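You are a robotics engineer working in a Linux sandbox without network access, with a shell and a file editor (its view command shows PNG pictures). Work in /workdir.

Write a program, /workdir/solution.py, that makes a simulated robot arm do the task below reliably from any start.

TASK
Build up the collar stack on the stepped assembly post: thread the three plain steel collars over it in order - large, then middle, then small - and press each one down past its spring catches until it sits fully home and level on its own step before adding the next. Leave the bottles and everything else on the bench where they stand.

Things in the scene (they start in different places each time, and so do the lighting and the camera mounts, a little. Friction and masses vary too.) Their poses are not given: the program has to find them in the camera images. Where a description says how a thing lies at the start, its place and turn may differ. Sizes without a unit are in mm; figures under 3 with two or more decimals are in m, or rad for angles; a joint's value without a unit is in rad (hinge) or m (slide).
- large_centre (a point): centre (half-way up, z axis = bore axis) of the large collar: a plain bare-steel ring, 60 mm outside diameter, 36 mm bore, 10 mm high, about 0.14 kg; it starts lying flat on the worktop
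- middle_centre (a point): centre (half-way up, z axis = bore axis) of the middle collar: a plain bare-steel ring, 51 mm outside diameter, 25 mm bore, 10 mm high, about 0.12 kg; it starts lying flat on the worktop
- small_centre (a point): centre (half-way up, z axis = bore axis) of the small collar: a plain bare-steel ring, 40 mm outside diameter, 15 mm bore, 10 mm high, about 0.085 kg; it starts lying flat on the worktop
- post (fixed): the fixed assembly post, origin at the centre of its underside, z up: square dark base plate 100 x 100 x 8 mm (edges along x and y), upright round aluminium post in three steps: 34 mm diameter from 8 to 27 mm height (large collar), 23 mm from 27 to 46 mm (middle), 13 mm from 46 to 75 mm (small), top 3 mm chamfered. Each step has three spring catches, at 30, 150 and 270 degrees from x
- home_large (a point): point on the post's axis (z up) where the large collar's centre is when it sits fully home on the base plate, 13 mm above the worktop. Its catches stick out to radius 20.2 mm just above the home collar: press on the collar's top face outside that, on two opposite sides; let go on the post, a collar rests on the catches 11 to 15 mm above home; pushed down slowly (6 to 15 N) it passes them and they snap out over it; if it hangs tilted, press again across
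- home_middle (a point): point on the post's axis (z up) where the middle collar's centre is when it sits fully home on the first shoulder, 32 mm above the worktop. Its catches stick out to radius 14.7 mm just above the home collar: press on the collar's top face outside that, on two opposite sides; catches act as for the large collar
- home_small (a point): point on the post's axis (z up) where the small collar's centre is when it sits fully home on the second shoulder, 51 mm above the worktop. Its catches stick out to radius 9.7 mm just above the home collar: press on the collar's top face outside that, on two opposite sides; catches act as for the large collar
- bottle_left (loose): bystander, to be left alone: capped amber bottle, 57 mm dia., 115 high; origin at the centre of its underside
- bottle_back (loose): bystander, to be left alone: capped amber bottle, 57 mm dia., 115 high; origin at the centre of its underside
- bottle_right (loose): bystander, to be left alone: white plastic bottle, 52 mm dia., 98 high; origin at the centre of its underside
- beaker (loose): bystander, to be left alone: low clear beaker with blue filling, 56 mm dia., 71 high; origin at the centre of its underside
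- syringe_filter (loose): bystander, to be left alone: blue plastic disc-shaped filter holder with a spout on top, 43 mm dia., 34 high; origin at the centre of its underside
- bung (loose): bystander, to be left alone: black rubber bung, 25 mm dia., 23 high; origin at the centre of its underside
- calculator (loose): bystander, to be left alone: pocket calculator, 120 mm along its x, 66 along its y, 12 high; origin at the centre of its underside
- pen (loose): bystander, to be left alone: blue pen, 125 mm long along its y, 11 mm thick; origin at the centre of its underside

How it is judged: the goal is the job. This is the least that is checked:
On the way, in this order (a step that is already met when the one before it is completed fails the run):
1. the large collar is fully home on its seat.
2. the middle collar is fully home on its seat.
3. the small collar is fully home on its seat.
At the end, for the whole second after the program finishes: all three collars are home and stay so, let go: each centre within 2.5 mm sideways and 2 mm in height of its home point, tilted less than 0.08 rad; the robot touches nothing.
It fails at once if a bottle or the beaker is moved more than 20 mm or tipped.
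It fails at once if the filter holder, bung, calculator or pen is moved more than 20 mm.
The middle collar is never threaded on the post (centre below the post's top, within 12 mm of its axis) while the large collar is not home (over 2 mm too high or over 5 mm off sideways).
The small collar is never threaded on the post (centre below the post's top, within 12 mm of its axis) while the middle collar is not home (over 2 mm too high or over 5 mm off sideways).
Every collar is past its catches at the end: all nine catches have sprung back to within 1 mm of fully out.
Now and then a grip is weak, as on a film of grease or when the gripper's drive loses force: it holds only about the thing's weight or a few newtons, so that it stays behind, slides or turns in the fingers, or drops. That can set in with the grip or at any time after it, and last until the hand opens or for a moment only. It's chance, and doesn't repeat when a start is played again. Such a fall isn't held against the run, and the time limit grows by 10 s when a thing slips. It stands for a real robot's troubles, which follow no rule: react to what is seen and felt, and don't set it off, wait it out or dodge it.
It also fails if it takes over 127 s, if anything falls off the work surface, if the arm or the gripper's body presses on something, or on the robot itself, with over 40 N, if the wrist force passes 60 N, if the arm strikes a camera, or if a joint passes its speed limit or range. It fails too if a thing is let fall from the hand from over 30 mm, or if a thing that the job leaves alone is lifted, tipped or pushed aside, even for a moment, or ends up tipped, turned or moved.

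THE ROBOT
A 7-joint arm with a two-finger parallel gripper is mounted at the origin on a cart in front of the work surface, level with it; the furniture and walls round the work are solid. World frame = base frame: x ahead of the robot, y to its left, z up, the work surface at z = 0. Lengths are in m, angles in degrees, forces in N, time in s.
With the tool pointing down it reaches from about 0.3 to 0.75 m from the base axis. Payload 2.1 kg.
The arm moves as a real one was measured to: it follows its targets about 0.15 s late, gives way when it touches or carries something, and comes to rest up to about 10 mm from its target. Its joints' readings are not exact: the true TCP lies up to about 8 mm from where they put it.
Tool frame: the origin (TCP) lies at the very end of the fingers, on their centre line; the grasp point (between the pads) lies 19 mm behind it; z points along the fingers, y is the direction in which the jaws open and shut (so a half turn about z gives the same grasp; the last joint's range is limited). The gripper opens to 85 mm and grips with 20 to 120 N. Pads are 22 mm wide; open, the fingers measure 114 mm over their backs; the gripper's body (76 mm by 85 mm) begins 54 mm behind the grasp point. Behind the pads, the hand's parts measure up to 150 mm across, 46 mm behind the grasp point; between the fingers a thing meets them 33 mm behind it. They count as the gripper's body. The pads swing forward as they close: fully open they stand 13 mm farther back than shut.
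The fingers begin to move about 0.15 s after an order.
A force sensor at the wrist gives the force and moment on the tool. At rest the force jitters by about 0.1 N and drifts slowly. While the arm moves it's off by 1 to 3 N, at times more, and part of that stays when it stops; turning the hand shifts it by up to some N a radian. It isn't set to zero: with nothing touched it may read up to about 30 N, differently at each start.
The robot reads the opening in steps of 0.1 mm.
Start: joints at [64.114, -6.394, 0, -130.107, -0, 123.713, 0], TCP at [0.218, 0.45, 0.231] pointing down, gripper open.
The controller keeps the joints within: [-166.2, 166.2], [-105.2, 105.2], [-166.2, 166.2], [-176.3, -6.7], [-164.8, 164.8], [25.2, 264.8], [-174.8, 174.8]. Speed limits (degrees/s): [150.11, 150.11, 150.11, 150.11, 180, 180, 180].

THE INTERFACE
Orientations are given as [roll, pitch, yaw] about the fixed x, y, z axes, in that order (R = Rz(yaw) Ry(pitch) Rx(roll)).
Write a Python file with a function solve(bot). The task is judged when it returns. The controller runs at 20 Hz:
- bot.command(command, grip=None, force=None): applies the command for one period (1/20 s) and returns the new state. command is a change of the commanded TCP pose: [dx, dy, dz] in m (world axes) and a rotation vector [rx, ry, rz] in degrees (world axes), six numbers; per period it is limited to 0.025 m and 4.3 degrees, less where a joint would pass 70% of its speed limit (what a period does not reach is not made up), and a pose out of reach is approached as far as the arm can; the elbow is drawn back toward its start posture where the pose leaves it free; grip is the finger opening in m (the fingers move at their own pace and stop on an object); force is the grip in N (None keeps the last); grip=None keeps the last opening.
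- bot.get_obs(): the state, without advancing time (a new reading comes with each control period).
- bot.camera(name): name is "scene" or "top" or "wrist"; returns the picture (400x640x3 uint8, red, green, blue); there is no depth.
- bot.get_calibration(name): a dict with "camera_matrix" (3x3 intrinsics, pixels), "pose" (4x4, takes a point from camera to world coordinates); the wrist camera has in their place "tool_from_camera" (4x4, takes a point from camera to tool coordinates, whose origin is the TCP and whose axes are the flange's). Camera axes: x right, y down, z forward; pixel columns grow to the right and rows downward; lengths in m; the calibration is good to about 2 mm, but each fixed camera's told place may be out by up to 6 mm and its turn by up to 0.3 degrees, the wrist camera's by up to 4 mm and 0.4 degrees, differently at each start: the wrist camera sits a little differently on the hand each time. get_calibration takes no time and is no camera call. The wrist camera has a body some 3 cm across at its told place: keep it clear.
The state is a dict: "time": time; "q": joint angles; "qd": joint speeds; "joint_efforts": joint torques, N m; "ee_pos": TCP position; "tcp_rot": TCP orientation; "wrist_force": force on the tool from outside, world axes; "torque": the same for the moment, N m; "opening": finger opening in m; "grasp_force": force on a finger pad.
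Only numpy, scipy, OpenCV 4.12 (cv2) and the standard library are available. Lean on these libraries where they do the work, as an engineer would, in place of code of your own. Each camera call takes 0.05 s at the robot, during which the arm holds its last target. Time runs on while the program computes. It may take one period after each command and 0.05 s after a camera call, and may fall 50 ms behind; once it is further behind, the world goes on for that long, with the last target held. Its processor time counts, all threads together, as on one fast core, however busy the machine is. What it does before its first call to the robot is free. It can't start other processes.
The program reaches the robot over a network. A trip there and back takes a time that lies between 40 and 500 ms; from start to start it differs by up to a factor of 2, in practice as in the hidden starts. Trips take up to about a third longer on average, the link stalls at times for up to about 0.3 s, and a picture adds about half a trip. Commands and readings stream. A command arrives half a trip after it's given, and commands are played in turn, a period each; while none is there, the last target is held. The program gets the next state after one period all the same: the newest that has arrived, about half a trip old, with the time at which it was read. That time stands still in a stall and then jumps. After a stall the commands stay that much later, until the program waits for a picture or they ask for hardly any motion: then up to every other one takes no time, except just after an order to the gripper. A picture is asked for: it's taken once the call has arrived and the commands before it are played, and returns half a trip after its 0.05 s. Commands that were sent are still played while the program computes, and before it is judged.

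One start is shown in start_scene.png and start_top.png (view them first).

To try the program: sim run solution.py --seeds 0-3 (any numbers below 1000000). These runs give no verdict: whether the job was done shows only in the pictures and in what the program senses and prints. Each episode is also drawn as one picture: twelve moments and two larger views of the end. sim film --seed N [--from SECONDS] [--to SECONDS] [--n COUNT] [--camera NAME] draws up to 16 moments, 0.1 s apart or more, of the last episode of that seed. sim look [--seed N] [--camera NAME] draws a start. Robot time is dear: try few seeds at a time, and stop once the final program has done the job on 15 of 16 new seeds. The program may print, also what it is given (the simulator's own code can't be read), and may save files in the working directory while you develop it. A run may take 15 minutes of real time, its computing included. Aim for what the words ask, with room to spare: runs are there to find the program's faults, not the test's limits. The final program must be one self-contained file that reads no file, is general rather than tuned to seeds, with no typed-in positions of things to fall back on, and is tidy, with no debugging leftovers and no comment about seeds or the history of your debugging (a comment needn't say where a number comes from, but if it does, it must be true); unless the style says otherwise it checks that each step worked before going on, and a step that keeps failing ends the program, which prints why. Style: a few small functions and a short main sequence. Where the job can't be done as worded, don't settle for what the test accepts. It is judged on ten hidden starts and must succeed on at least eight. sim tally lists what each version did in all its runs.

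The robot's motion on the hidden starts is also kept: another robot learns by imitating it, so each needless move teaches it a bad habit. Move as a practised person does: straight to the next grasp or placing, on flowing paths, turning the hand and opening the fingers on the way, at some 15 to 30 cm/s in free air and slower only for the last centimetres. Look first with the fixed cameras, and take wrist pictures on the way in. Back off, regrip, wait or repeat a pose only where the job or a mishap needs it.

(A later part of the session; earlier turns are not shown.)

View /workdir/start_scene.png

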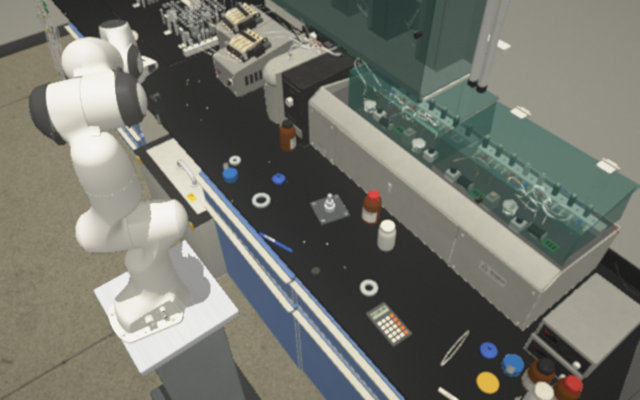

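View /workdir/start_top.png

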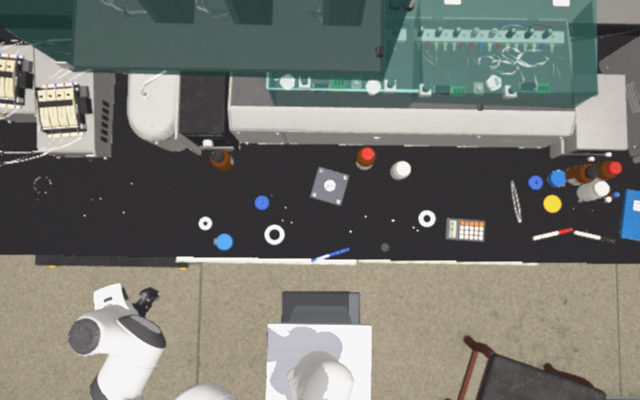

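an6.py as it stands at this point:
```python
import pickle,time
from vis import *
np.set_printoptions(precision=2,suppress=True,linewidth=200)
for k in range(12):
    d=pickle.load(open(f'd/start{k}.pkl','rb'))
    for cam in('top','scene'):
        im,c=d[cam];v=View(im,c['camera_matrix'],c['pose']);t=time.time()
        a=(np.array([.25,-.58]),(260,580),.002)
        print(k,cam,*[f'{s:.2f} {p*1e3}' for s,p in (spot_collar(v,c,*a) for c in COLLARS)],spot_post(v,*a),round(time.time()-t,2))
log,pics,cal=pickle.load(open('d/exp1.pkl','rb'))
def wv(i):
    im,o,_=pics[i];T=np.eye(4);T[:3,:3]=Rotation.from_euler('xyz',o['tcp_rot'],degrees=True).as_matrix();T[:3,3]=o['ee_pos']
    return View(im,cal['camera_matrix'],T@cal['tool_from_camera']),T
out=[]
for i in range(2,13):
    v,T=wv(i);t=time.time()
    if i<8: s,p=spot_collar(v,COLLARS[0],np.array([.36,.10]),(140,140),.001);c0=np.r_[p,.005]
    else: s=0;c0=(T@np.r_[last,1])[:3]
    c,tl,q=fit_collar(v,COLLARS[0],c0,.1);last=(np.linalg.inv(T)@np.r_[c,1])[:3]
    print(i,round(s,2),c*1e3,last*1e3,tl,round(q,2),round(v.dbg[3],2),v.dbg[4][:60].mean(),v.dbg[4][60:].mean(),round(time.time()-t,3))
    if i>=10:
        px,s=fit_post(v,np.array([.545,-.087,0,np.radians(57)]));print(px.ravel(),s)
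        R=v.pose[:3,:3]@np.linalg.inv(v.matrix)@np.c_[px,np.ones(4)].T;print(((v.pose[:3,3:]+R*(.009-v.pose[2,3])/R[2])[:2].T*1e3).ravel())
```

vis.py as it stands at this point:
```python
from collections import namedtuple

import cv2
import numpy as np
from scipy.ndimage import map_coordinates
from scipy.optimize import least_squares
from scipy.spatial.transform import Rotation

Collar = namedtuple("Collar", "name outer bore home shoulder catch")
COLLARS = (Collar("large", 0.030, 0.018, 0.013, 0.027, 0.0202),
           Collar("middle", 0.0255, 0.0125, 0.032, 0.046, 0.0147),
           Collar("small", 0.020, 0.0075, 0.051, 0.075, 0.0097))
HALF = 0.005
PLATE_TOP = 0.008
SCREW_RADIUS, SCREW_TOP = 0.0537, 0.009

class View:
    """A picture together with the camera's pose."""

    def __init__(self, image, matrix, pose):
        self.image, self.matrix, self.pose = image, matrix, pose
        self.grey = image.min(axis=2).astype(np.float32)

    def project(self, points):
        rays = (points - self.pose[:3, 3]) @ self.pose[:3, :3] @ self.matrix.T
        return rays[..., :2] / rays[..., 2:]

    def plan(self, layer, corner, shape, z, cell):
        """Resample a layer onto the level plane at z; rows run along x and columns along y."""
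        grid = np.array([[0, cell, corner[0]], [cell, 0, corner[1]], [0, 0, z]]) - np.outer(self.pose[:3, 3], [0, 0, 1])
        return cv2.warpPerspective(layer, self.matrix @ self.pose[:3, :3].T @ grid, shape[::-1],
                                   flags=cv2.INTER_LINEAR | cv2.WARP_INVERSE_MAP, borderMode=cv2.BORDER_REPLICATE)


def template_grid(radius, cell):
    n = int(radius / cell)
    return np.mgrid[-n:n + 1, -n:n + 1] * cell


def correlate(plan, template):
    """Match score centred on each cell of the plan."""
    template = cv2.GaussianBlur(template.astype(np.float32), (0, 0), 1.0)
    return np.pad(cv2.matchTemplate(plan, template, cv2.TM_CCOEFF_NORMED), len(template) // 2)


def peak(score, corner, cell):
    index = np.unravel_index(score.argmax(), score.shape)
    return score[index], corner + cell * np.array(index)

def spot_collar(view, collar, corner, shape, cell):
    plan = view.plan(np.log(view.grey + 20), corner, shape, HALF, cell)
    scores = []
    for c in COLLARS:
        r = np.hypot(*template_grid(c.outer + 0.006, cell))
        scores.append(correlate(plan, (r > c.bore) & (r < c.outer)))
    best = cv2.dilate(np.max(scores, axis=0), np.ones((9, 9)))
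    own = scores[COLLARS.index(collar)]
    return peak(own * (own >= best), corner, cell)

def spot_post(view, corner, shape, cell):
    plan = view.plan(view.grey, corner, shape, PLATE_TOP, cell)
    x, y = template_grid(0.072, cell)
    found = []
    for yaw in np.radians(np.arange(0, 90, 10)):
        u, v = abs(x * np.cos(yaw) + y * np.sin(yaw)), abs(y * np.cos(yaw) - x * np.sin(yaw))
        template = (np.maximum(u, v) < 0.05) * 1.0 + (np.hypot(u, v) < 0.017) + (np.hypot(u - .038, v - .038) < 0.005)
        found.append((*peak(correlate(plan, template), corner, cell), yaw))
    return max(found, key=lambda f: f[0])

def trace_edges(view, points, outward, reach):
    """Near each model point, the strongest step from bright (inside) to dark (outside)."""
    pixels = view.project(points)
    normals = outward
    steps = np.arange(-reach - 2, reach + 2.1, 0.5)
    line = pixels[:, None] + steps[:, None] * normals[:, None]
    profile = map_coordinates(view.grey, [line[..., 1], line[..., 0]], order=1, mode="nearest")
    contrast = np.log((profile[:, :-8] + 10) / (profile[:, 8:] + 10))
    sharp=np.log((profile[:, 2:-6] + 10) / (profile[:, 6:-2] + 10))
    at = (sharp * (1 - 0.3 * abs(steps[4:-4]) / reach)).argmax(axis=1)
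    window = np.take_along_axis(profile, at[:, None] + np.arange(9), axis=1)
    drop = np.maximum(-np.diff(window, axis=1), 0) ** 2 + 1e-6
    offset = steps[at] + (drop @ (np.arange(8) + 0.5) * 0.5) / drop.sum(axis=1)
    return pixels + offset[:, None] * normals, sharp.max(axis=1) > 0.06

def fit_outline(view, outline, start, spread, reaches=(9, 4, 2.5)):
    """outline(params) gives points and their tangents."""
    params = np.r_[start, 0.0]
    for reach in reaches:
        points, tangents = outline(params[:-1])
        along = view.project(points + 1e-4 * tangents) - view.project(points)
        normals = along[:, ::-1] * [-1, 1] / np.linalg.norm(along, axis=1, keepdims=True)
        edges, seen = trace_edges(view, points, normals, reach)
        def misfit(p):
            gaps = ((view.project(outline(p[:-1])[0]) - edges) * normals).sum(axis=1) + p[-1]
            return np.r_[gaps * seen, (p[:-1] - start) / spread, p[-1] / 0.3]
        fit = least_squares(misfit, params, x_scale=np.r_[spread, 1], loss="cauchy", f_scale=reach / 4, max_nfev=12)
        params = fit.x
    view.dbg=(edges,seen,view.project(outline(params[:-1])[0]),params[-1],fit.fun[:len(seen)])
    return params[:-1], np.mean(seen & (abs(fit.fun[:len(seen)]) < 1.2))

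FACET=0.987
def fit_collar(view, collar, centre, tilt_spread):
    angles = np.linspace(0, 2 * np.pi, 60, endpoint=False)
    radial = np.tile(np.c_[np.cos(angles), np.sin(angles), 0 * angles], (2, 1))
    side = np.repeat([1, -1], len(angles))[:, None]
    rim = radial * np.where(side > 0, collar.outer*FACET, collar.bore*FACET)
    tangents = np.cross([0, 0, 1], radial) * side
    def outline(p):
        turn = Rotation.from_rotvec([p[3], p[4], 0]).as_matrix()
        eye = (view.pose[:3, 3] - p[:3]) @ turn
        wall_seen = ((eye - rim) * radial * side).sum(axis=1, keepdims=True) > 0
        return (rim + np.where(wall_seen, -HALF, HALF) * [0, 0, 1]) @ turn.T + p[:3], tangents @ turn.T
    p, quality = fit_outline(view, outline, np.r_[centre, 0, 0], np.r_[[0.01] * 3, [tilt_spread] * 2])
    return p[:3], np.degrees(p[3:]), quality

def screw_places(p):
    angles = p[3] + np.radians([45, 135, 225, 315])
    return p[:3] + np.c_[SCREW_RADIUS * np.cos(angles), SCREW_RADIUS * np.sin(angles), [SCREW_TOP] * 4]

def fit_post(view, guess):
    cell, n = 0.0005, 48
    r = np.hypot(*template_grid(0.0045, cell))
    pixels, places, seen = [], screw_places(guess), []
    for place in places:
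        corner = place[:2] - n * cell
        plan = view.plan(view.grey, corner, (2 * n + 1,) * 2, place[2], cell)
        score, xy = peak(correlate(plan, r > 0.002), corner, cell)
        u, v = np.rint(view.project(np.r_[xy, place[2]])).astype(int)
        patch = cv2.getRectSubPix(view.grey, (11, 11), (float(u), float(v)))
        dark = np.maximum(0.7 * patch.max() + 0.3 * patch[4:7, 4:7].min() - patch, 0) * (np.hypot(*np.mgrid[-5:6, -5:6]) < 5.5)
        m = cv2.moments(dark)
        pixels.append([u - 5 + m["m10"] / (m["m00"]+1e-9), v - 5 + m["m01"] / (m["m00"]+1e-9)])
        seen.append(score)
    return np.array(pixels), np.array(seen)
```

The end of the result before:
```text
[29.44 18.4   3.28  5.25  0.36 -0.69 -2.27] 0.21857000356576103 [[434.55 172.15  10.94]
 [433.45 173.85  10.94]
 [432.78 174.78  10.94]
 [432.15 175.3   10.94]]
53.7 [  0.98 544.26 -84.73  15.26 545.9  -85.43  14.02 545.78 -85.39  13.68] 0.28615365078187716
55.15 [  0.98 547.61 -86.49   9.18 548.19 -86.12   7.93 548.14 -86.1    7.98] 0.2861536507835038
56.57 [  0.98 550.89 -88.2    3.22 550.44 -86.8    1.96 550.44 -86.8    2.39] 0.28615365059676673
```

```bash
cd /workdir; cat > an9.py <<'E'
src=open('an6.py').read()
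exec(src[:src.index('for k in')]);exec(src[src.index('log,pics'):src.index('out=[]')])
def setback(w): return .0572-np.sqrt(.0575**2-(w/2-.0055)**2)
def fit_fingers(view,opening,a=.0028,b=.008,x=-.008):
    pts,tan=[],[]
    for s in(1,-1):
        tip=-setback(opening);lo,hi=sorted([s*(opening/2+a),s*(opening/2+b)])
        c=np.array([[x,lo,tip-.03],[x,lo,tip],[x,hi,tip],[x,hi,tip-.03]])
        for p,q in zip(c,c[1:]):
            pts.append(np.linspace(p,q,16)[3:-3]);tan.append(np.tile((q-p)/np.linalg.norm(q-p),(10,1)))
    pts,tan=np.vstack(pts),np.vstack(tan)
    return fit_outline(view,lambda p:(pts+p,-tan*SG),np.zeros(3),np.full(3,.005),(14,5,2.5))
SG=1
ims=[]
def show(v):
    im=cv2.resize(v.image[250:370,40:460,::-1],None,fx=2,fy=2)
    for a,b in zip(v.dbg[0],v.dbg[2]):
        cv2.circle(im,tuple(((a-[40,250]+.5)*2).astype(int)),1,(0,0,255),-1);cv2.circle(im,tuple(((b-[40,250]+.5)*2).astype(int)),1,(0,255,0),-1)
    ims.append(im)
for SG in(1,-1):
  ims=[]
  for i in (2,4,5,6,8,9):
    im,o,_=pics[i];v=View(im,cal['camera_matrix'],cal['tool_from_camera']);p,q=fit_fingers(v,o['opening']);print(o['opening'],p*1e3,q,v.dbg[3]);show(v)
  if q>.6:break
for k in range(12):
    d=pickle.load(open(f'd/start{k}.pkl','rb'));im,c=d['wrist'];v=View(im,c['camera_matrix'],c['tool_from_camera']);p,q=fit_fingers(v,d['obs']['opening']);print(k,p*1e3,q,v.dbg[3],c['tool_from_camera'][:3,3]*1e3,c['camera_matrix'][:2].ravel());show(v)
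cv2.imwrite('m0.png',np.vstack([np.hstack(ims[2*i:2*i+2]) for i in range(6)]))
E
python3 an9.py
```

View /workdir/m0.png

```text
0.085386 [ 1.4   2.18 -0.1 ] 0.5166666666666667 1.4483865727769363
0.07793800000000001 [ 1.41  2.65 -0.58] 0.5833333333333334 0.3912533054593334
0.07793800000000001 [1.48 2.76 3.57] 0.6 0.19533113676713026
0.078071 [1.44 3.3  5.18] 0.6666666666666666 -1.0453334858193553
0.057456 [2.22 2.91 6.38] 0.6833333333333333 0.5816032188177523
0.057456 [ 2.14  3.11 12.48] 0.5 0.08098581079277305
0.085386 [ 1.31 -2.48 -1.48] 1.0 0.05832521721009065
0.07793800000000001 [ 1.42 -2.42 -1.43] 1.0 0.06091354388149148
0.07793800000000001 [ 1.42 -2.42 -1.4 ] 1.0 0.05927621905995626
0.078071 [ 1.53 -2.38 -1.19] 1.0 0.07039635530096915
0.057456 [ 2.23 -2.11  0.02] 1.0 0.10024179219363245
0.057456 [ 2.25 -2.11  0.03] 1.0 0.09839161250764879
0 [ 1.3  -2.48 -2.09] 0.8 0.047210419580065464 [ -82.13  -26.05 -142.84] [386.49   0.   321.42   0.   386.49 197.06]
1 [ 2.05 -1.51  0.04] 0.8 0.05513483187557772 [ -82.13  -26.06 -142.83] [386.49   0.   321.42   0.   386.49 197.06]
2 [ 0.79  1.68 -1.6 ] 0.9833333333333333 0.029496273682348927 [ -82.13  -26.05 -142.84] [386.49   0.   321.42   0.   386.49 197.06]
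3 [-1.23 -1.24 -2.32] 0.8 0.049684792783931966 [ -82.13  -26.05 -142.84] [386.49   0.   321.42   0.   386.49 197.06]
4 [-1.35 -1.16  2.35] 0.85 0.012681552890161714 [ -82.12  -26.05 -142.84] [386.49   0.   321.42   0.   386.49 197.06]
5 [-3.82 -2.    1.56] 0.8 0.0595855668438642 [ -82.14  -26.06 -142.83] [386.49   0.   321.42   0.   386.49 197.06]
6 [-0.84 -2.37 -3.82] 0.9666666666666667 0.06306006851092946 [ -82.13  -26.05 -142.84] [386.49   0.   321.42   0.   386.49 197.06]
7 [-0.1   0.5  -1.28] 0.8 0.048836434989095096 [ -82.13  -26.06 -142.83] [386.49   0.   321.42   0.   386.49 197.06]
8 [-0.61  0.06 -1.83] 0.9666666666666667 0.023893145349552704 [ -82.12  -26.05 -142.83] [386.49   0.   321.42   0.   386.49 197.06]
9 [1.68 1.47 1.24] 0.8166666666666667 0.03153410167830397 [ -82.13  -26.05 -142.84] [386.49   0.   321.42   0.   386.49 197.06]
10 [-0.86 -2.67 -1.33] 0.8 0.015467569666816216 [ -82.13  -26.06 -142.83] [386.49   0.   321.42   0.   386.49 197.06]
11 [ 2.4  -2.09  1.13] 0.8 0.058410187773346375 [ -82.13  -26.06 -142.83] [386.49   0.   321.42   0.   386.49 197.06]
```

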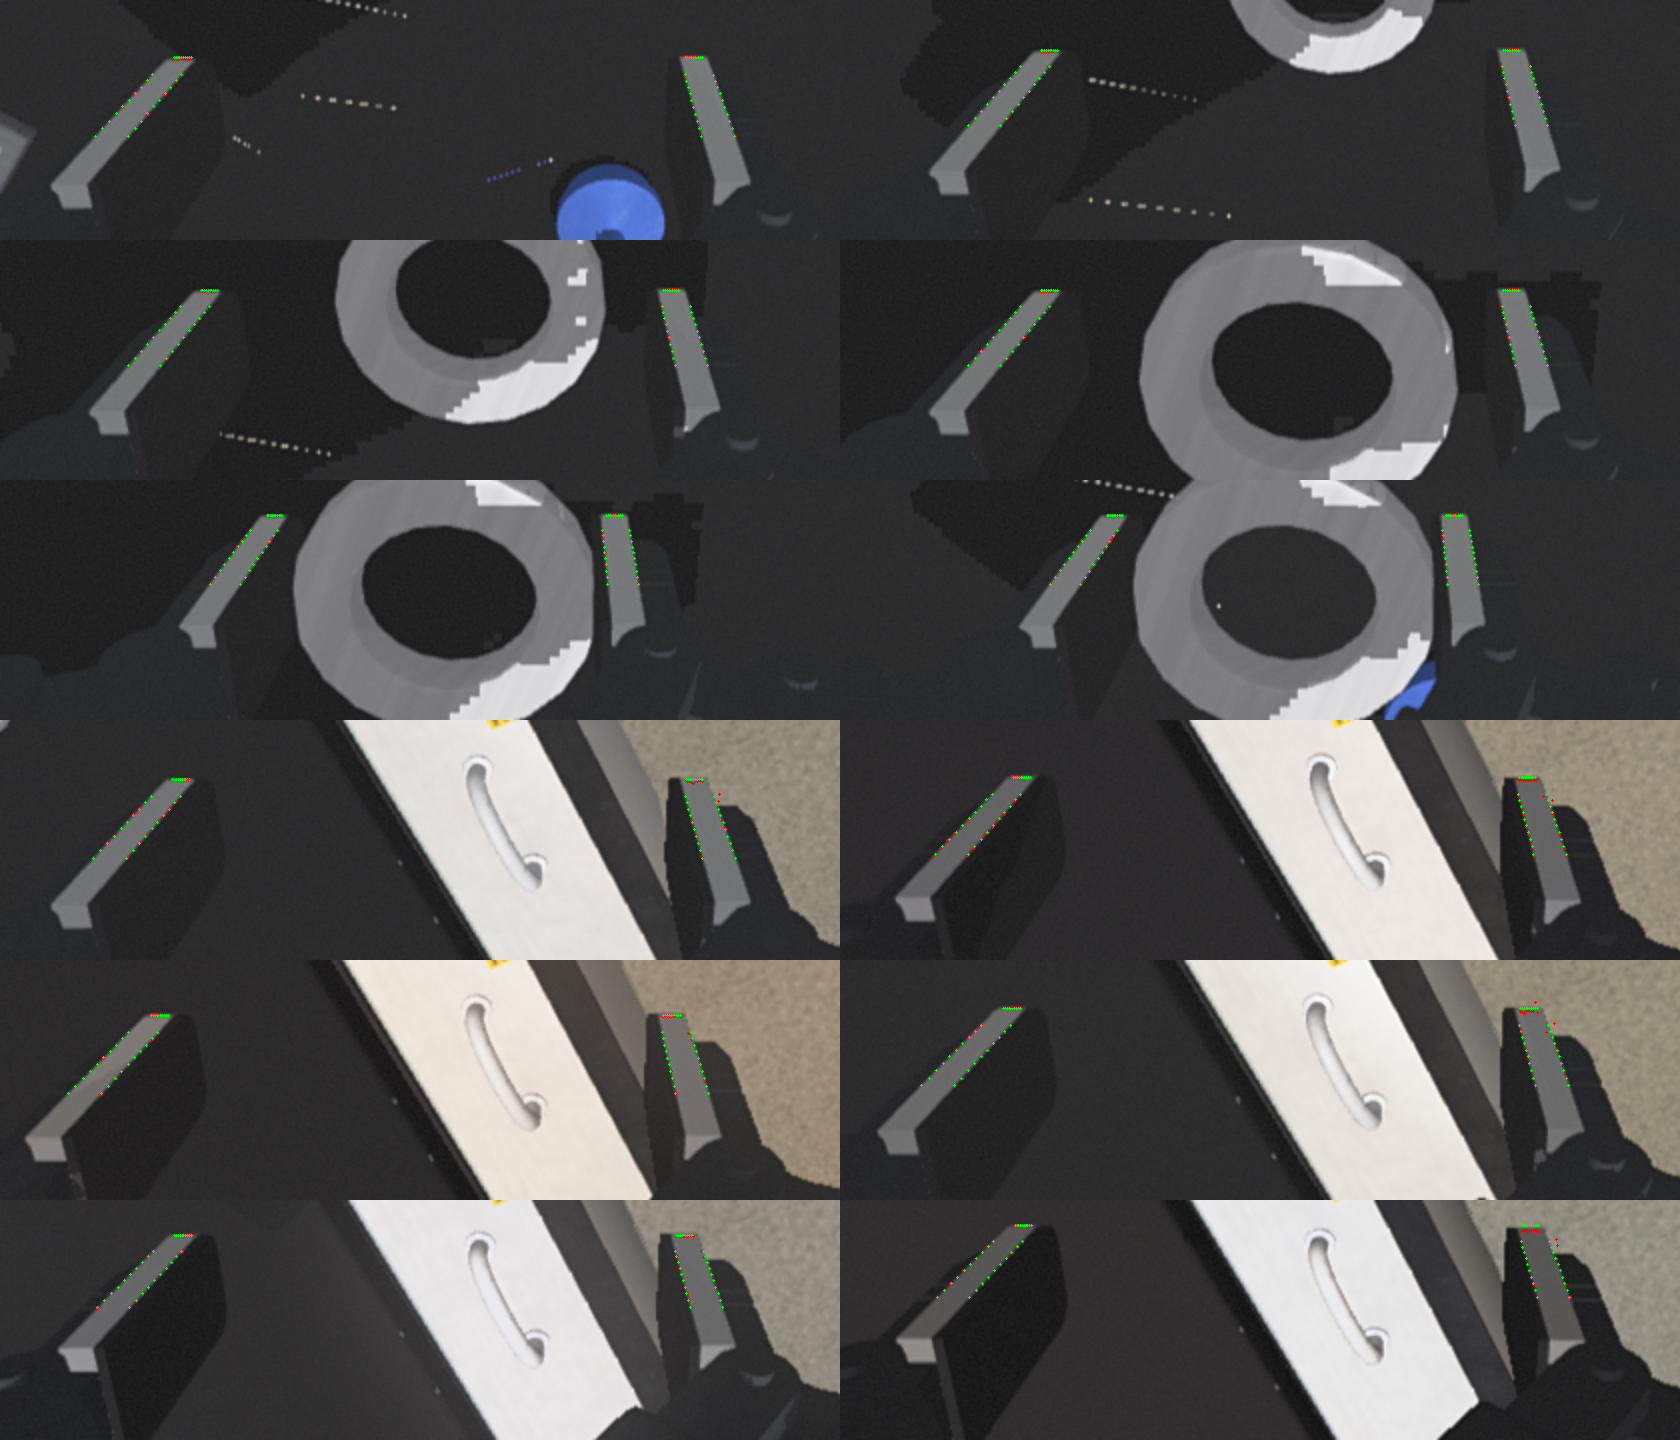

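```bash
cd /workdir; cat > solution.py <<'E'
"""Thread three steel collars over the stepped post and press each one home.

The top camera finds the collars, the post and the clutter. The wrist camera then measures each
collar before the grasp, and the held collar against the plate's screws before threading. A collar
is pushed past its catches while still in the grip; if it does not stop hard at its home height,
the fingertips press on its top face. Lengths are in m; a hand pose is [x, y, z, yaw in degrees].
"""
from collections import namedtuple

import cv2
import numpy as np
from scipy.ndimage import convolve1d, map_coordinates
from scipy.optimize import least_squares
from scipy.spatial.transform import Rotation

# Outer and bore radius, centre height at home, height at which its step begins to guide it, catch radius.
Collar = namedtuple("Collar", "name outer bore home entry catch")
COLLARS = (Collar("large", 0.030, 0.018, 0.013, 0.027, 0.0202),
           Collar("middle", 0.0255, 0.0125, 0.032, 0.046, 0.0147),
           Collar("small", 0.020, 0.0075, 0.051, 0.072, 0.0097))
HALF = 0.005                                # half a collar's height
PLATE_TOP = 0.008
SCREW_RADIUS, SCREW_TOP = 0.05515, 0.009    # the plate's four screws: distance from the axis, height
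BENCH = (np.array([0.25, -0.56]), (260, 560), 0.002)    # searched area: corner, cells, cell size

DT = 0.05
FAST, NEAR, SLOW = 0.28, 0.10, 0.03         # speeds in free air, on the approach and before contact
TRAVEL_Z, LOOK_Z = 0.105, 0.07
GRIP_FORCE, SEAT_FORCE = 80, 21
TIP_CLEARANCE = 0.0035                      # fingertips above the underside of a held collar
HOME_TOLERANCE = 0.0018
ATTEMPTS = 7

# The arm as an impedance controller with dry friction in its joints.
LINKS = ((0, 0.333, 0), (0, 0, -90), (0, 0.316, 90), (0.0825, 0, 90), (-0.0825, 0.384, -90), (0, 0, 90), (0.088, 0, 90))
FLANGE, TCP = 0.107, 0.2804
JOINT_STIFFNESS = np.diag([40, 30, 50, 25, 35, 25, 10.0])
FLANGE_STIFFNESS = np.diag([750, 750, 750, 15, 15, 15.0])
JOINT_FRICTION = np.array([0.92, 1.47, 0.81, 0.68, 0.86, 0.82, 0.35])
JOINT_BIAS = np.array([0, -0.8, 0, 0.33, 0.05, 0.13, 0])

HOME, ON_POST, LOST = "home", "on the post", "lost"


class Failed(Exception):
    """A step kept failing."""


# ---------------------------------------------------------------- motion

def down(yaw):
    return Rotation.from_euler("xyz", [180, 0, yaw], degrees=True)


def setback(opening):
    """How far the fingertips stand behind the TCP at this opening."""
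    return 0.0572 - np.sqrt(0.0575 ** 2 - (opening / 2 - 0.0055) ** 2)


def kinematics(q, reach):
    """Position, rotation and Jacobian of the point this far along the last joint's axis."""
    frame, frames = np.eye(4), []
    for (a, d, twist), angle in zip(LINKS, q):
        c, s, ct, st = np.cos(angle), np.sin(angle), np.cos(np.radians(twist)), np.sin(np.radians(twist))
        frame = frame @ [[c, -s, 0, a], [s * ct, c * ct, -st, -st * d], [s * st, c * st, ct, ct * d], [0, 0, 0, 1]]
        frames.append(frame)
    axes, origins = np.array(frames)[:, :3, 2], np.array(frames)[:, :3, 3]
    point = origins[-1] + reach * axes[-1]
    return point, Rotation.from_matrix(frame[:3, :3]), np.c_[np.cross(axes, point - origins), axes].T


class Arm:
    """Follows hand poses, offsetting each command by what the joints' friction would swallow."""

    def __init__(self, bot):
        self.bot, self.obs = bot, bot.get_obs()
        self.goal = np.r_[self.obs["ee_pos"], self.obs["tcp_rot"][2]]
        self.goal_q = np.radians(self.obs["q"])
        self.sent = self.goal[:3], down(self.goal[3])
        self.assist, self.trim = np.zeros(6), np.zeros(3)
        self.grip = None

    def friction_offset(self, goal):
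        point, turn, jacobian = kinematics(self.goal_q, TCP)
        flange = kinematics(self.goal_q, FLANGE)[2]
        inverse = np.linalg.pinv(jacobian)
        elbow_pull = -0.04 * self.goal_q[2] * (np.eye(7) - inverse @ jacobian)[2]
        self.goal_q += inverse @ np.r_[goal[:3] - point, (down(goal[3]) * turn.inv()).as_rotvec()] + elbow_pull
        heading = np.clip((np.degrees(self.goal_q) - self.obs["q"]) / 0.1, -1, 1)
        stiffness = flange.T @ FLANGE_STIFFNESS @ flange + JOINT_STIFFNESS
        return jacobian @ np.linalg.solve(stiffness, JOINT_FRICTION * heading + JOINT_BIAS)

    def step(self, goal, centring=False):
        """One control period. While centring, the remaining sideways error is integrated away."""
        self.assist += 0.4 * (self.friction_offset(goal) - self.assist)
        if centring:
            error = np.clip(goal[:2] - self.obs["ee_pos"][:2], -0.002, 0.002)
            self.trim[:2] = np.clip(self.trim[:2] + 1.2 * DT * error, -0.005, 0.005)
        point = goal[:3] + self.assist[:3] + self.trim
        turn = Rotation.from_rotvec(self.assist[3:]) * down(goal[3])
        change = np.r_[point - self.sent[0], (turn * self.sent[1].inv()).as_rotvec(degrees=True)]
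        self.obs = self.bot.command(change, grip=self.grip, force=GRIP_FORCE)
        self.goal, self.sent = goal, (point, turn)

    def move(self, *legs, grip=None, abort=lambda: False):
        """One flowing path through (pose, speed) legs; the fingers go to grip after the first leg."""
        parts = [self.goal[None]]
        for pose, speed in legs:
            start = parts[-1][-1]
            seconds = max(np.linalg.norm(pose[:3] - start[:3]) / speed, abs(pose[3] - start[3]) / 80, DT)
            parts.append(np.linspace(start, pose, int(np.ceil(seconds / DT)) + 1)[1:])
        path, window = np.vstack(parts), np.hanning(13)[1:-1]
        for i in range(1, len(path) + len(window) - 1):
            if i < len(path) and abort():
                path = path[:i]
            if i >= len(path) + len(window) - 1:
                break
            if grip is not None and i >= len(parts[1]):
                self.grip = grip
            self.step(window @ path[np.clip(i - np.arange(len(window)), 0, len(path) - 1)] / window.sum())

    def hold(self, seconds, until=lambda: False):
        for _ in range(round(seconds / DT)):
            self.step(self.goal)
            if until():
                break

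    def at_height(self, z):
        return np.r_[self.goal[:2], z, self.goal[3]]

    def holds(self, collar):
        return abs(self.obs["opening"] - 2 * collar.outer + 0.001) < 0.005

    def lower(self, pose, floor, lead, force, rest_force, guided_below=-1.0, sway=lambda t: 0, patience=6.0):
        """Go down over pose, never aiming more than lead below the hand, so that the push is bounded.

        Returns True on passing the floor height, False when the hand stalls against the given force.
        """
        level, since = self.obs["ee_pos"][2], self.obs["time"]
        for tick in range(round(patience / DT)):
            z, now = self.obs["ee_pos"][2], self.obs["time"]
            if z < floor:
                return True
            if z < level - 0.0004:
                level, since = z, now
            if now - since > 0.3 and self.obs["wrist_force"][2] - rest_force > force:
                break
            aim = self.goal[:2] + 0.3 * (pose[:2] + sway(tick * DT) - self.goal[:2])
            speed = np.clip(3 * (self.goal[2] - pose[2]), SLOW, min(NEAR, SLOW + 0.012 * tick))
            height = max(self.goal[2] - speed * DT, min(z - lead, pose[2]))
            self.step(np.r_[aim, height, pose[3]], centring=tick > 10 and z > guided_below)
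        return False

    def unload(self):
        """Take the push off before the fingers open."""
        for z in np.linspace(self.goal[2], self.obs["ee_pos"][2], 7)[1:]:
            self.step(self.at_height(z))


# ---------------------------------------------------------------- vision

class View:
    """A picture together with the camera's pose."""

    def __init__(self, image, matrix, pose):
        self.image, self.matrix, self.pose = image, matrix, pose
        self.white = image.min(axis=2).astype(np.float32)

    def project(self, points):
        rays = (points - self.pose[:3, 3]) @ self.pose[:3, :3] @ self.matrix.T
        return rays[..., :2] / rays[..., 2:]

    def plan(self, layer, z, corner, shape, cell):
        """Resample a layer onto the level plane at z; rows run along x and columns along y."""
        grid = np.c_[[0, cell, 0], [cell, 0, 0], np.r_[corner, z] - self.pose[:3, 3]]
        return cv2.warpPerspective(layer, self.matrix @ self.pose[:3, :3].T @ grid, shape[::-1],
                                   flags=cv2.INTER_LINEAR | cv2.WARP_INVERSE_MAP)


def area_round(point, radius, cell):
    return point[:2] - radius, (2 * round(radius / cell) + 1,) * 2, cell


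def template_grid(radius, cell):
    n = round(radius / cell)
    return np.mgrid[-n:n + 1, -n:n + 1] * cell


def correlate(plan, template):
    """The match score centred on each cell of the plan."""
    template = cv2.GaussianBlur(template.astype(np.float32), (0, 0), 1.0)
    return np.pad(cv2.matchTemplate(plan, template, cv2.TM_CCOEFF_NORMED), len(template) // 2)


def peak(scores, area):
    index = np.unravel_index(scores.argmax(), scores.shape)
    return scores[index], area[0] + area[2] * np.array(index)


def spot_collars(view, area):
    """For each collar, the score and centre of the ring that matches its size better than the other sizes."""
    plan = view.plan(np.log(view.white + 20), HALF, *area)
    radii = [np.hypot(*template_grid(collar.outer + 0.006, area[2])) for collar in COLLARS]
    scores = [correlate(plan, (r > collar.bore) & (r < collar.outer)) for collar, r in zip(COLLARS, radii)]
    best = cv2.dilate(np.max(scores, axis=0), np.ones((15, 15)))
    peaks = [peak(own * (own >= best), area) for own in scores]
    return {collar: (score, np.r_[xy, HALF]) for collar, (score, xy) in zip(COLLARS, peaks)}


def spot_post(view):
    """The score and the plate's [x, y, z, turn in rad]."""
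    plan = view.plan(view.white, PLATE_TOP, *BENCH)
    x, y = template_grid(0.072, BENCH[2])
    found = []
    for turn in np.radians(np.arange(0, 90, 10)):
        u, v = abs(x * np.cos(turn) + y * np.sin(turn)), abs(y * np.cos(turn) - x * np.sin(turn))
        plate = 1.0 * (np.maximum(u, v) < 0.05) + (np.hypot(u, v) < 0.017) + (np.hypot(u - 0.039, v - 0.039) < 0.005)
        score, xy = peak(correlate(plan, plate), BENCH)
        found.append((score, np.r_[xy, 0, turn]))
    return max(found, key=lambda f: f[0])


def spot_clutter(view):
    """Points of everything that stands out from the dark worktop, behind its front edge."""
    plan = view.plan(view.image.max(axis=2), HALF, *BENCH)
    bright = (plan > 1.4 * np.percentile(plan, 35) + 8).astype(np.uint8)
    bright[:np.argmax(bright.mean(axis=1) < 0.3)] = 0
    bright = cv2.morphologyEx(bright, cv2.MORPH_OPEN, np.ones((4, 4)))
    return BENCH[0] + 2 * BENCH[2] * np.argwhere(bright[::2, ::2])


def trace_edges(view, pixels, normals, reach):
    """The strongest step from bright to dark along each normal, and whether there is one."""
    steps = np.arange(-reach - 2, reach + 2.1, 0.5)
    lines = pixels[:, None] + steps[:, None] * normals[:, None]
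    profiles = map_coordinates(view.white, [lines[..., 1], lines[..., 0]], order=1, mode="nearest")
    contrast = np.log((profiles[:, 2:-6] + 10) / (profiles[:, 6:-2] + 10))
    at = (contrast * (1 - 0.3 * abs(steps[4:-4]) / reach)).argmax(axis=1)
    drops = np.minimum(np.diff(np.take_along_axis(profiles, at[:, None] + np.arange(9), axis=1)), 0) ** 2 + 1e-6
    offsets = steps[at] + drops @ np.arange(0.25, 4, 0.5) / drops.sum(axis=1)
    return pixels + offsets[:, None] * normals, contrast.max(axis=1) > 0.06


def fit_outline(view, outline, start, spread, reaches):
    """Fit outline(params) -> (points, tangents) of a bright shape; returns params and the share of it seen."""
    params = np.r_[start, 0.0]      # the last one is how far blur swells the shape, in pixels
    for reach in reaches:
        points, tangents = outline(params[:-1])
        along = view.project(points + 1e-4 * tangents) - view.project(points)
        normals = along[:, ::-1] * [-1, 1] / np.linalg.norm(along, axis=1, keepdims=True)
        edges, seen = trace_edges(view, view.project(points), normals, reach)

        def misfit(p):
            gaps = ((view.project(outline(p[:-1])[0]) - edges) * normals).sum(axis=1) + p[-1]
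            return np.r_[gaps * seen, (p[:-1] - start) / spread, p[-1] / 0.3]

        fit = least_squares(misfit, params, x_scale=np.r_[spread, 1], loss="cauchy", f_scale=reach / 4, max_nfev=12)
        params = fit.x
    return params[:-1], np.mean(seen & (abs(fit.fun[:len(seen)]) < 1.2))


def fit_collar(view, collar, centre, tilt=0.0):
    """A collar's centre, tilt in degrees and share seen, from its silhouette and that of its bore."""
    angles = np.linspace(0, 2 * np.pi, 60, endpoint=False)
    radial = np.tile(np.c_[np.cos(angles), np.sin(angles), 0 * angles], (2, 1))
    side = np.repeat([1, -1], len(angles))[:, None]
    rim = radial * np.where(side > 0, 0.982 * collar.outer, 1.02 * collar.bore)     # the walls are faceted
    half = np.where(side > 0, HALF - 0.0015, HALF) * [0, 0, 1]                      # the outer rims are bevelled

    def outline(p):
        turn = Rotation.from_rotvec([p[3], p[4], 0]).as_matrix()
        eye = (view.pose[:3, 3] - p[:3]) @ turn
        wall_seen = ((eye - rim) * radial * side).sum(axis=1, keepdims=True) > 0
        points = rim + np.where(wall_seen, -half, half) * np.sign(eye[2])
        return points @ turn.T + p[:3], np.cross([0, 0, np.sign(eye[2])], radial * side) @ turn.T

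    p, share = fit_outline(view, outline, np.r_[centre, 0, tilt], np.array([0.01, 0.01, 0.01, 0.1, 0.1]), (9, 4, 2.5))
    return p[:3], np.degrees(np.hypot(p[3], p[4])), share


def fit_fingers(view, opening):
    """How far the light side faces of the two fingers appear from where they are, and the share seen."""
    points, tangents = [], []
    for side in (1, -1):
        low, high = sorted(side * (opening / 2 + np.array([0.0028, 0.008])))
        corners = np.c_[[-0.008] * 4, [low, low, high, high], np.array([-0.03, 0, 0, -0.03]) - setback(opening)]
        for a, b in zip(corners, corners[1:]):
            points += list(np.linspace(a, b, 16)[3:-3])
            tangents += [(b - a) / np.linalg.norm(b - a)] * 10
    return fit_outline(view, lambda p: (points + p, np.array(tangents)), np.zeros(3), np.full(3, 0.005), (14, 5, 2.5))


def screw_places(post):
    angles = post[3] + np.radians([45, 135, 225, 315])
    return post[:3] + np.c_[SCREW_RADIUS * np.cos(angles), SCREW_RADIUS * np.sin(angles), [SCREW_TOP] * 4]


def spot_screws(view, post, reach):
    """The pixel of each visible screw's dark socket, by screw number."""
    socket = np.hypot(*template_grid(0.0045, 0.0005)) > 0.002
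    rows, columns = np.mgrid[-5:6, -5:6]
    found = {}
    for number, place in enumerate(screw_places(post)):
        area = area_round(place, reach + 0.0045, 0.0005)
        score, xy = peak(correlate(view.plan(view.white, place[2], *area), socket), area)
        pixel = view.project(np.r_[xy, place[2]])
        if score > 0.72:
            patch = cv2.getRectSubPix(view.white, (11, 11), tuple(pixel))
            dark = np.maximum(0.7 * patch.max() + 0.3 * patch.min() - patch, 0) * (np.hypot(rows, columns) < 5.5)
            if patch.min() < 0.75 * patch.max():
                found[number] = pixel + [np.average(columns, weights=dark), np.average(rows, weights=dark)]
    return found


class WristCamera:
    """The wrist camera, with its mount corrected from what it sees."""

    def __init__(self, arm):
        calibration = arm.bot.get_calibration("wrist")
        self.arm, self.matrix = arm, calibration["camera_matrix"]
        self.mount = np.array(calibration["tool_from_camera"])
        self.lean, self.placed = np.zeros(2), False

    def shoot(self):
        """Let the hand come to rest; returns the picture and the hand's pose matrix."""
        self.arm.hold(0.2)
        image = self.arm.bot.camera("wrist")
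        obs = self.arm.obs = self.arm.bot.get_obs()
        if not self.placed and obs["grasp_force"] < 1:
            shift, share = fit_fingers(self.view(image), obs["opening"])
            if share > 0.7:
                self.mount[:3, 3] -= shift
                self.placed = True
        hand = np.eye(4)
        hand[:3, :3], hand[:3, 3] = Rotation.from_euler("xyz", obs["tcp_rot"], degrees=True).as_matrix(), obs["ee_pos"]
        return image, hand

    def view(self, image, hand=np.eye(4)):
        """The picture in the world frame or, without a hand pose, in the tool frame."""
        return View(image, self.matrix, self.pose(hand, self.lean))

    def pose(self, hand, lean):
        leaning = np.eye(4)
        leaning[:3, :3] = Rotation.from_rotvec([*lean, 0]).as_matrix()
        return hand @ leaning @ self.mount

    def locate_post(self, shots, post, reach):
        """The plate's pose from its screws, or None. Shots from two heights also fix the camera's lean."""
        views = [self.view(*shot) for shot in shots]
        screws = [spot_screws(view, post, reach) for view in views]
        if min(map(len, screws)) < 2:
            return None

        def misfit(p):
            gaps = [(p[4:] - self.lean) / (0.1 if len(shots) > 1 else 1e-4)]
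            for view, (_, hand), found in zip(views, shots, screws):
                view.pose = self.pose(hand, p[4:])
                gaps += [view.project(screw_places(p[:4])[number]) - pixel for number, pixel in found.items()]
            return np.concatenate(gaps)

        fit = least_squares(misfit, np.r_[post, self.lean], x_scale=0.01)
        print("   post", [list(s) for s in screws], np.round(fit.x[:3] * 1e3, 2), np.degrees(fit.x[3:]).round(2), abs(fit.fun).max().round(2))  #DEV
        if abs(fit.fun).max() > 2.5 or abs(fit.x[2]) > 0.02:
            return None
        self.lean = fit.x[4:]
        return fit.x[:4]


# ---------------------------------------------------------------- the job

def hand_pose(point, z, yaw):
    return np.r_[point[:2], z, yaw]


def held_centre(collar):
    """Where a well-gripped collar's centre lies in the tool frame."""
    return np.array([0, 0, TIP_CLEARANCE - HALF - setback(2 * collar.outer)])


def clear_yaw(clutter, point, own_radius, preferred):
    """The yaw nearest the preferred one at which the fingers and knuckles keep clear of the clutter."""
    near = clutter - point[:2]
    near = near[(np.hypot(*near.T) > own_radius) & (np.hypot(*near.T) < 0.12)]

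    def cost(yaw):
        across, along = abs(near @ down(yaw).as_matrix()[:2, :2]).T
        crowding = 0
        for length, width, weight in ((0.075, 0.02, 1), (0.048, 0.011, 3)):
            gap = np.hypot(np.maximum(along - length + width, 0), across) - width
            crowding += weight * max(0.018 - gap.min(initial=1), 0)
        return crowding + 1e-4 * abs(yaw - preferred)

    return min(np.arange(-90, 91, 5), key=cost)


class Job:
    """The steps of the job. Those that handle a collar return where it is afterwards."""

    def __init__(self, bot):
        self.arm = Arm(bot)
        self.camera = WristCamera(self.arm)
        view = self.top_view()
        collars, (post_score, self.post) = spot_collars(view, BENCH), spot_post(view)
        if min(post_score, *(score for score, _ in collars.values())) < 0.7:
            raise Failed("the top camera does not show the post and all three collars")
        self.starts = {collar: place for collar, (_, place) in collars.items()}
        self.clutter = spot_clutter(view)
        self.post_yaw = clear_yaw(self.clutter, self.post, 0.074, 0)
        self.post_measured = False

    def top_view(self):
        calibration = self.arm.bot.get_calibration("top")
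        return View(self.arm.bot.camera("top"), calibration["camera_matrix"], calibration["pose"])

    def travel(self, pose, **options):
        """Rise clear of everything, cross over and come down to the pose."""
        arm = self.arm
        above = hand_pose(pose, max(pose[2], TRAVEL_Z), pose[3])
        arm.move((arm.at_height(max(arm.goal[2], TRAVEL_Z)), 0.2), (above, FAST), (pose, NEAR), **options)

    def close_on(self, collar):
        arm = self.arm
        arm.grip = 2 * collar.outer - 0.012
        arm.hold(1.5, until=lambda: arm.obs["grasp_force"] > GRIP_FORCE / 2 and arm.holds(collar))
        print("   closed", arm.obs["time"], arm.obs["opening"], arm.obs["grasp_force"], ((arm.obs["ee_pos"] - arm.goal[:3]) * 1e3).round(1))  #DEV
        return arm.holds(collar)

    def let_go(self, collar):
        self.arm.unload()
        self.arm.grip = 2 * collar.outer + 0.012
        self.arm.hold(0.25)

    def pick(self, collar, place):
        """Measure the collar from just above it and grip it near the fingertips."""
        self.clutter = self.clutter[np.hypot(*(self.clutter - self.starts[collar][:2]).T) > collar.outer + 0.008]
        yaw = clear_yaw(self.clutter, place, 0, (self.arm.goal[3] + self.post_yaw) / 2)
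        self.travel(hand_pose(place, LOOK_Z, yaw), grip=2 * collar.outer + 0.018)
        view = self.camera.view(*self.camera.shoot())
        _, rough = spot_collars(view, area_round(place, 0.07, 0.001))[collar]
        centre, tilt, share = fit_collar(view, collar, rough)
        print("   look", collar.name, yaw, (centre * 1e3).round(1), ((centre - place) * 1e3).round(1), round(tilt, 1), round(share, 2), (self.camera.mount[:3, 3] * 1e3).round(1))  #DEV
        if share < 0.5:
            return False
        z = centre[2] + held_centre(collar)[2]
        self.arm.move((hand_pose(centre, z + 0.03, yaw), 0.16), (hand_pose(centre, z + 0.008, yaw), NEAR),
                      (hand_pose(centre, z, yaw), SLOW))
        return self.close_on(collar)

    def measure_held(self, collar, image):
        """The held collar's centre in the tool frame, or None if it has turned too far to be threaded."""
        view, fits = self.camera.view(image), []
        for shift, tilt in ((0, 0), (0.005, 0), (-0.005, 0), (0, 0.3), (0, -0.3)):
            fits.append(fit_collar(view, collar, held_centre(collar) + [shift, 0, 0], tilt))
            if fits[-1][2] > 0.6:
                break
        centre, tilt, share = max(fits, key=lambda fit: fit[2])
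        print("   held", len(fits), ((centre - held_centre(collar)) * 1e3).round(2), round(tilt, 1), round(share, 2))  #DEV
        return centre if share > 0.35 and tilt < 7 else None

    def measure_post(self, shots):
        post = self.camera.locate_post(shots, self.post, 0.006 if self.post_measured else 0.022)
        if post is not None:
            self.post, self.post_measured = post, True
        if not self.post_measured:
            raise Failed("the wrist camera does not show the screws of the post's plate")

    def put_back(self, collar):
        """Lay a collar that has turned in the fingers flat on its starting place."""
        arm, place = self.arm, self.starts[collar]
        pose = hand_pose(place, 0.045, clear_yaw(self.clutter, place, 0, arm.goal[3]))
        self.travel(pose)
        arm.lower(hand_pose(place, 0.02, pose[3]), -0.02, 0.014, 7, arm.obs["wrist_force"][2])
        self.let_go(collar)
        return place

    def thread(self, collar):
        """Carry the held collar to the post, lower it over its step and push it home."""
        arm = self.arm
        self.travel(hand_pose(self.post, TRAVEL_Z - 0.008, self.post_yaw), abort=lambda: not arm.holds(collar))
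        if not arm.holds(collar):
            return LOST
        shot = self.camera.shoot()
        if not arm.holds(collar):
            return LOST
        held = self.measure_held(collar, shot[0])
        if held is None:
            return self.put_back(collar)
        self.measure_post([shot])

        def underside_at(z):
            centre = self.post[:3] + [0, 0, z + HALF]
            return np.r_[centre - down(self.post_yaw).apply(held), self.post_yaw]

        if collar is COLLARS[0]:
            arm.move((underside_at(0.082), NEAR), (underside_at(0.048), NEAR))
            self.measure_post([shot, self.camera.shoot()])
        rest, home = arm.obs["wrist_force"][2], underside_at(collar.home - HALF)
        above, entered = underside_at(collar.entry + 0.003), underside_at(collar.entry - 0.0025)[2]
        guided = arm.lower(above, entered, 0.012, 4, rest)
        print("   entry", guided, arm.obs["time"], ((arm.obs["ee_pos"] - underside_at(collar.entry)[:3]) * 1e3).round(1), (arm.trim * 1e3).round(1))  #DEV
        if not guided:
            guided = arm.lower(above, entered, 0.006, np.inf, rest, sway=spiral)
            print("   search", guided, arm.obs["time"], ((arm.obs["ee_pos"] - underside_at(collar.entry)[:3]) * 1e3).round(1))  #DEV
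        if not guided and arm.holds(collar):
            return IN_HAND
        return self.push_home(collar, home, rest)

    def push_home(self, collar, home, rest):
        arm = self.arm
        sank = arm.lower(hand_pose(arm.obs["ee_pos"], home[2] + 0.01, home[3]), home[2] - HOME_TOLERANCE, 0.032, SEAT_FORCE, rest, guided_below=1)
        seated = not sank and arm.holds(collar) and arm.obs["ee_pos"][2] < home[2] + HOME_TOLERANCE
        print("   seat", seated, arm.obs["time"], ((arm.obs["ee_pos"] - home[:3]) * 1e3).round(2), round(arm.obs["wrist_force"][2] - rest, 1), arm.obs["opening"], arm.obs["grasp_force"])  #DEV
        self.let_go(collar)
        return HOME if seated else ON_POST


IN_HAND = "in hand"


def spiral(t):
    return min(0.0006 * t, 0.003) * np.array([np.cos(3.5 * t), np.sin(3.5 * t)])


def solve(bot):
    job = Job(bot)
    for collar in COLLARS:
        if not job.pick(collar, job.starts[collar]):
            return
        where = job.thread(collar)
        print(collar.name, where)
        if where is not HOME:
            break
    job.arm.move((job.arm.at_height(TRAVEL_Z), 0.2))
E
cat > logger.py <<'E'

_solve = solve
def solve(bot):
    import pickle, os
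    L = {'steps': [], 'pics': [], 'cal': {n: bot.get_calibration(n) for n in ('top', 'wrist')}}
    class B:
        def __getattr__(s, k): return getattr(bot, k)
        def command(s, c, **k):
            o = bot.command(c, **k); L['steps'].append((np.array(c), k, o)); return o
        def camera(s, n):
            im = bot.camera(n); L['pics'].append((n, im, bot.get_obs(), len(L['steps']))); return im
    try: _solve(B())
    finally:
        k = len(os.listdir('/workdir/logs')); print('log', k)
        pickle.dump(L, open(f'/workdir/logs/{k}.pkl', 'wb'))
E
mkdir -p logs; cat solution.py logger.py > dev.py; sim run dev.py --seeds 0-1
```

```text
seed 0: ran (28.01 s, 0.17 s of it while the program computed)
  peaks (forces smoothed over 0.04 s; joint_speed as a share of its limit): {'wrist_N': 30.59, 'joint_speed': 0.23}
  printed:
       look large 30 [432.2 172.1   9. ] [2.2 0.1 4. ] 2.5 1.0 [ -83.6  -23.6 -141.4]
       closed 5.15 0.055727000000000006 85.06099768448621 [1.1 0.2 1.9]
       held 1 [-0.73 -0.56  1.81] 2.0 0.66
       post [[0, 1, 2, 3]] [547.18 -88.78   6.81] [56.14  0.   -0.  ] 0.46
       post [[0, 1, 2, 3], [0, 1, 2]] [546.13 -86.39   5.53] [56.03  1.61 -0.97] 0.72
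       entry True 10.8583 [-0.8  0.3 -2.5] [ 1.5 -0.4  0. ]
       seat True 12.05 [ 1.09  0.18 -0.92] 21.4 0.055461 87.57904852274805
    large home
       look middle 5 [507.4 402.3  10.3] [1.4 2.3 5.3] 2.9 0.98 [ -83.6  -23.6 -141.4]
       closed 18.2583 0.046816 81.6501072049141 [ 1.8 -1.2  1.5]
       held 5 [-0.9  -0.04  1.9 ] 2.7 0.57
       post [[0, 1, 2]] [546.02 -87.44   6.04] [56.02  1.61 -0.97] 0.35
       entry True 23.7583 [-0.4  0.4 -3.4] [ 2.8 -0.4  0. ]
       seat False 24.8 [ 1.5   0.74 -2.17] 4.3 0.046683 83.18119268864393
    middle on the post
    log 1
seed 1: ran (15.41 s, 0.12 s of it while the program computed)
  peaks (forces smoothed over 0.04 s; joint_speed as a share of its limit): {'wrist_N': 25.86, 'joint_speed': 0.19}
  printed:
       look large 30 [465.4 365.   10. ] [ 9.4 -5.   5. ] 2.8 1.0 [ -83.   -27.8 -142. ]
       closed 5.0333 0.055328 86.50541891243279 [1.  0.1 2.2]
       held 2 [2.53 0.51 2.99] 3.7 0.62
       post [[0, 1, 2, 3]] [574.39  53.2    7.28] [29.91  0.   -0.  ] 0.52
       post [[0, 1, 2, 3], [0, 1, 2]] [572.74  52.62   6.14] [30.35 -0.15 -1.34] 1.31
       entry True 11.1667 [-1.5 -0.1 -3.1] [1.6 0.3 0. ]
       seat False 12.1917 [ 4.07  0.08 -3.25] 17.4 0.055328 88.80936890409885
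    large on the post
    log 0
seed 0 drawn, picture: /workdir/pics/film_16_0.png
seed 1 drawn, picture: /workdir/pics/film_16_1.png
2 run
```

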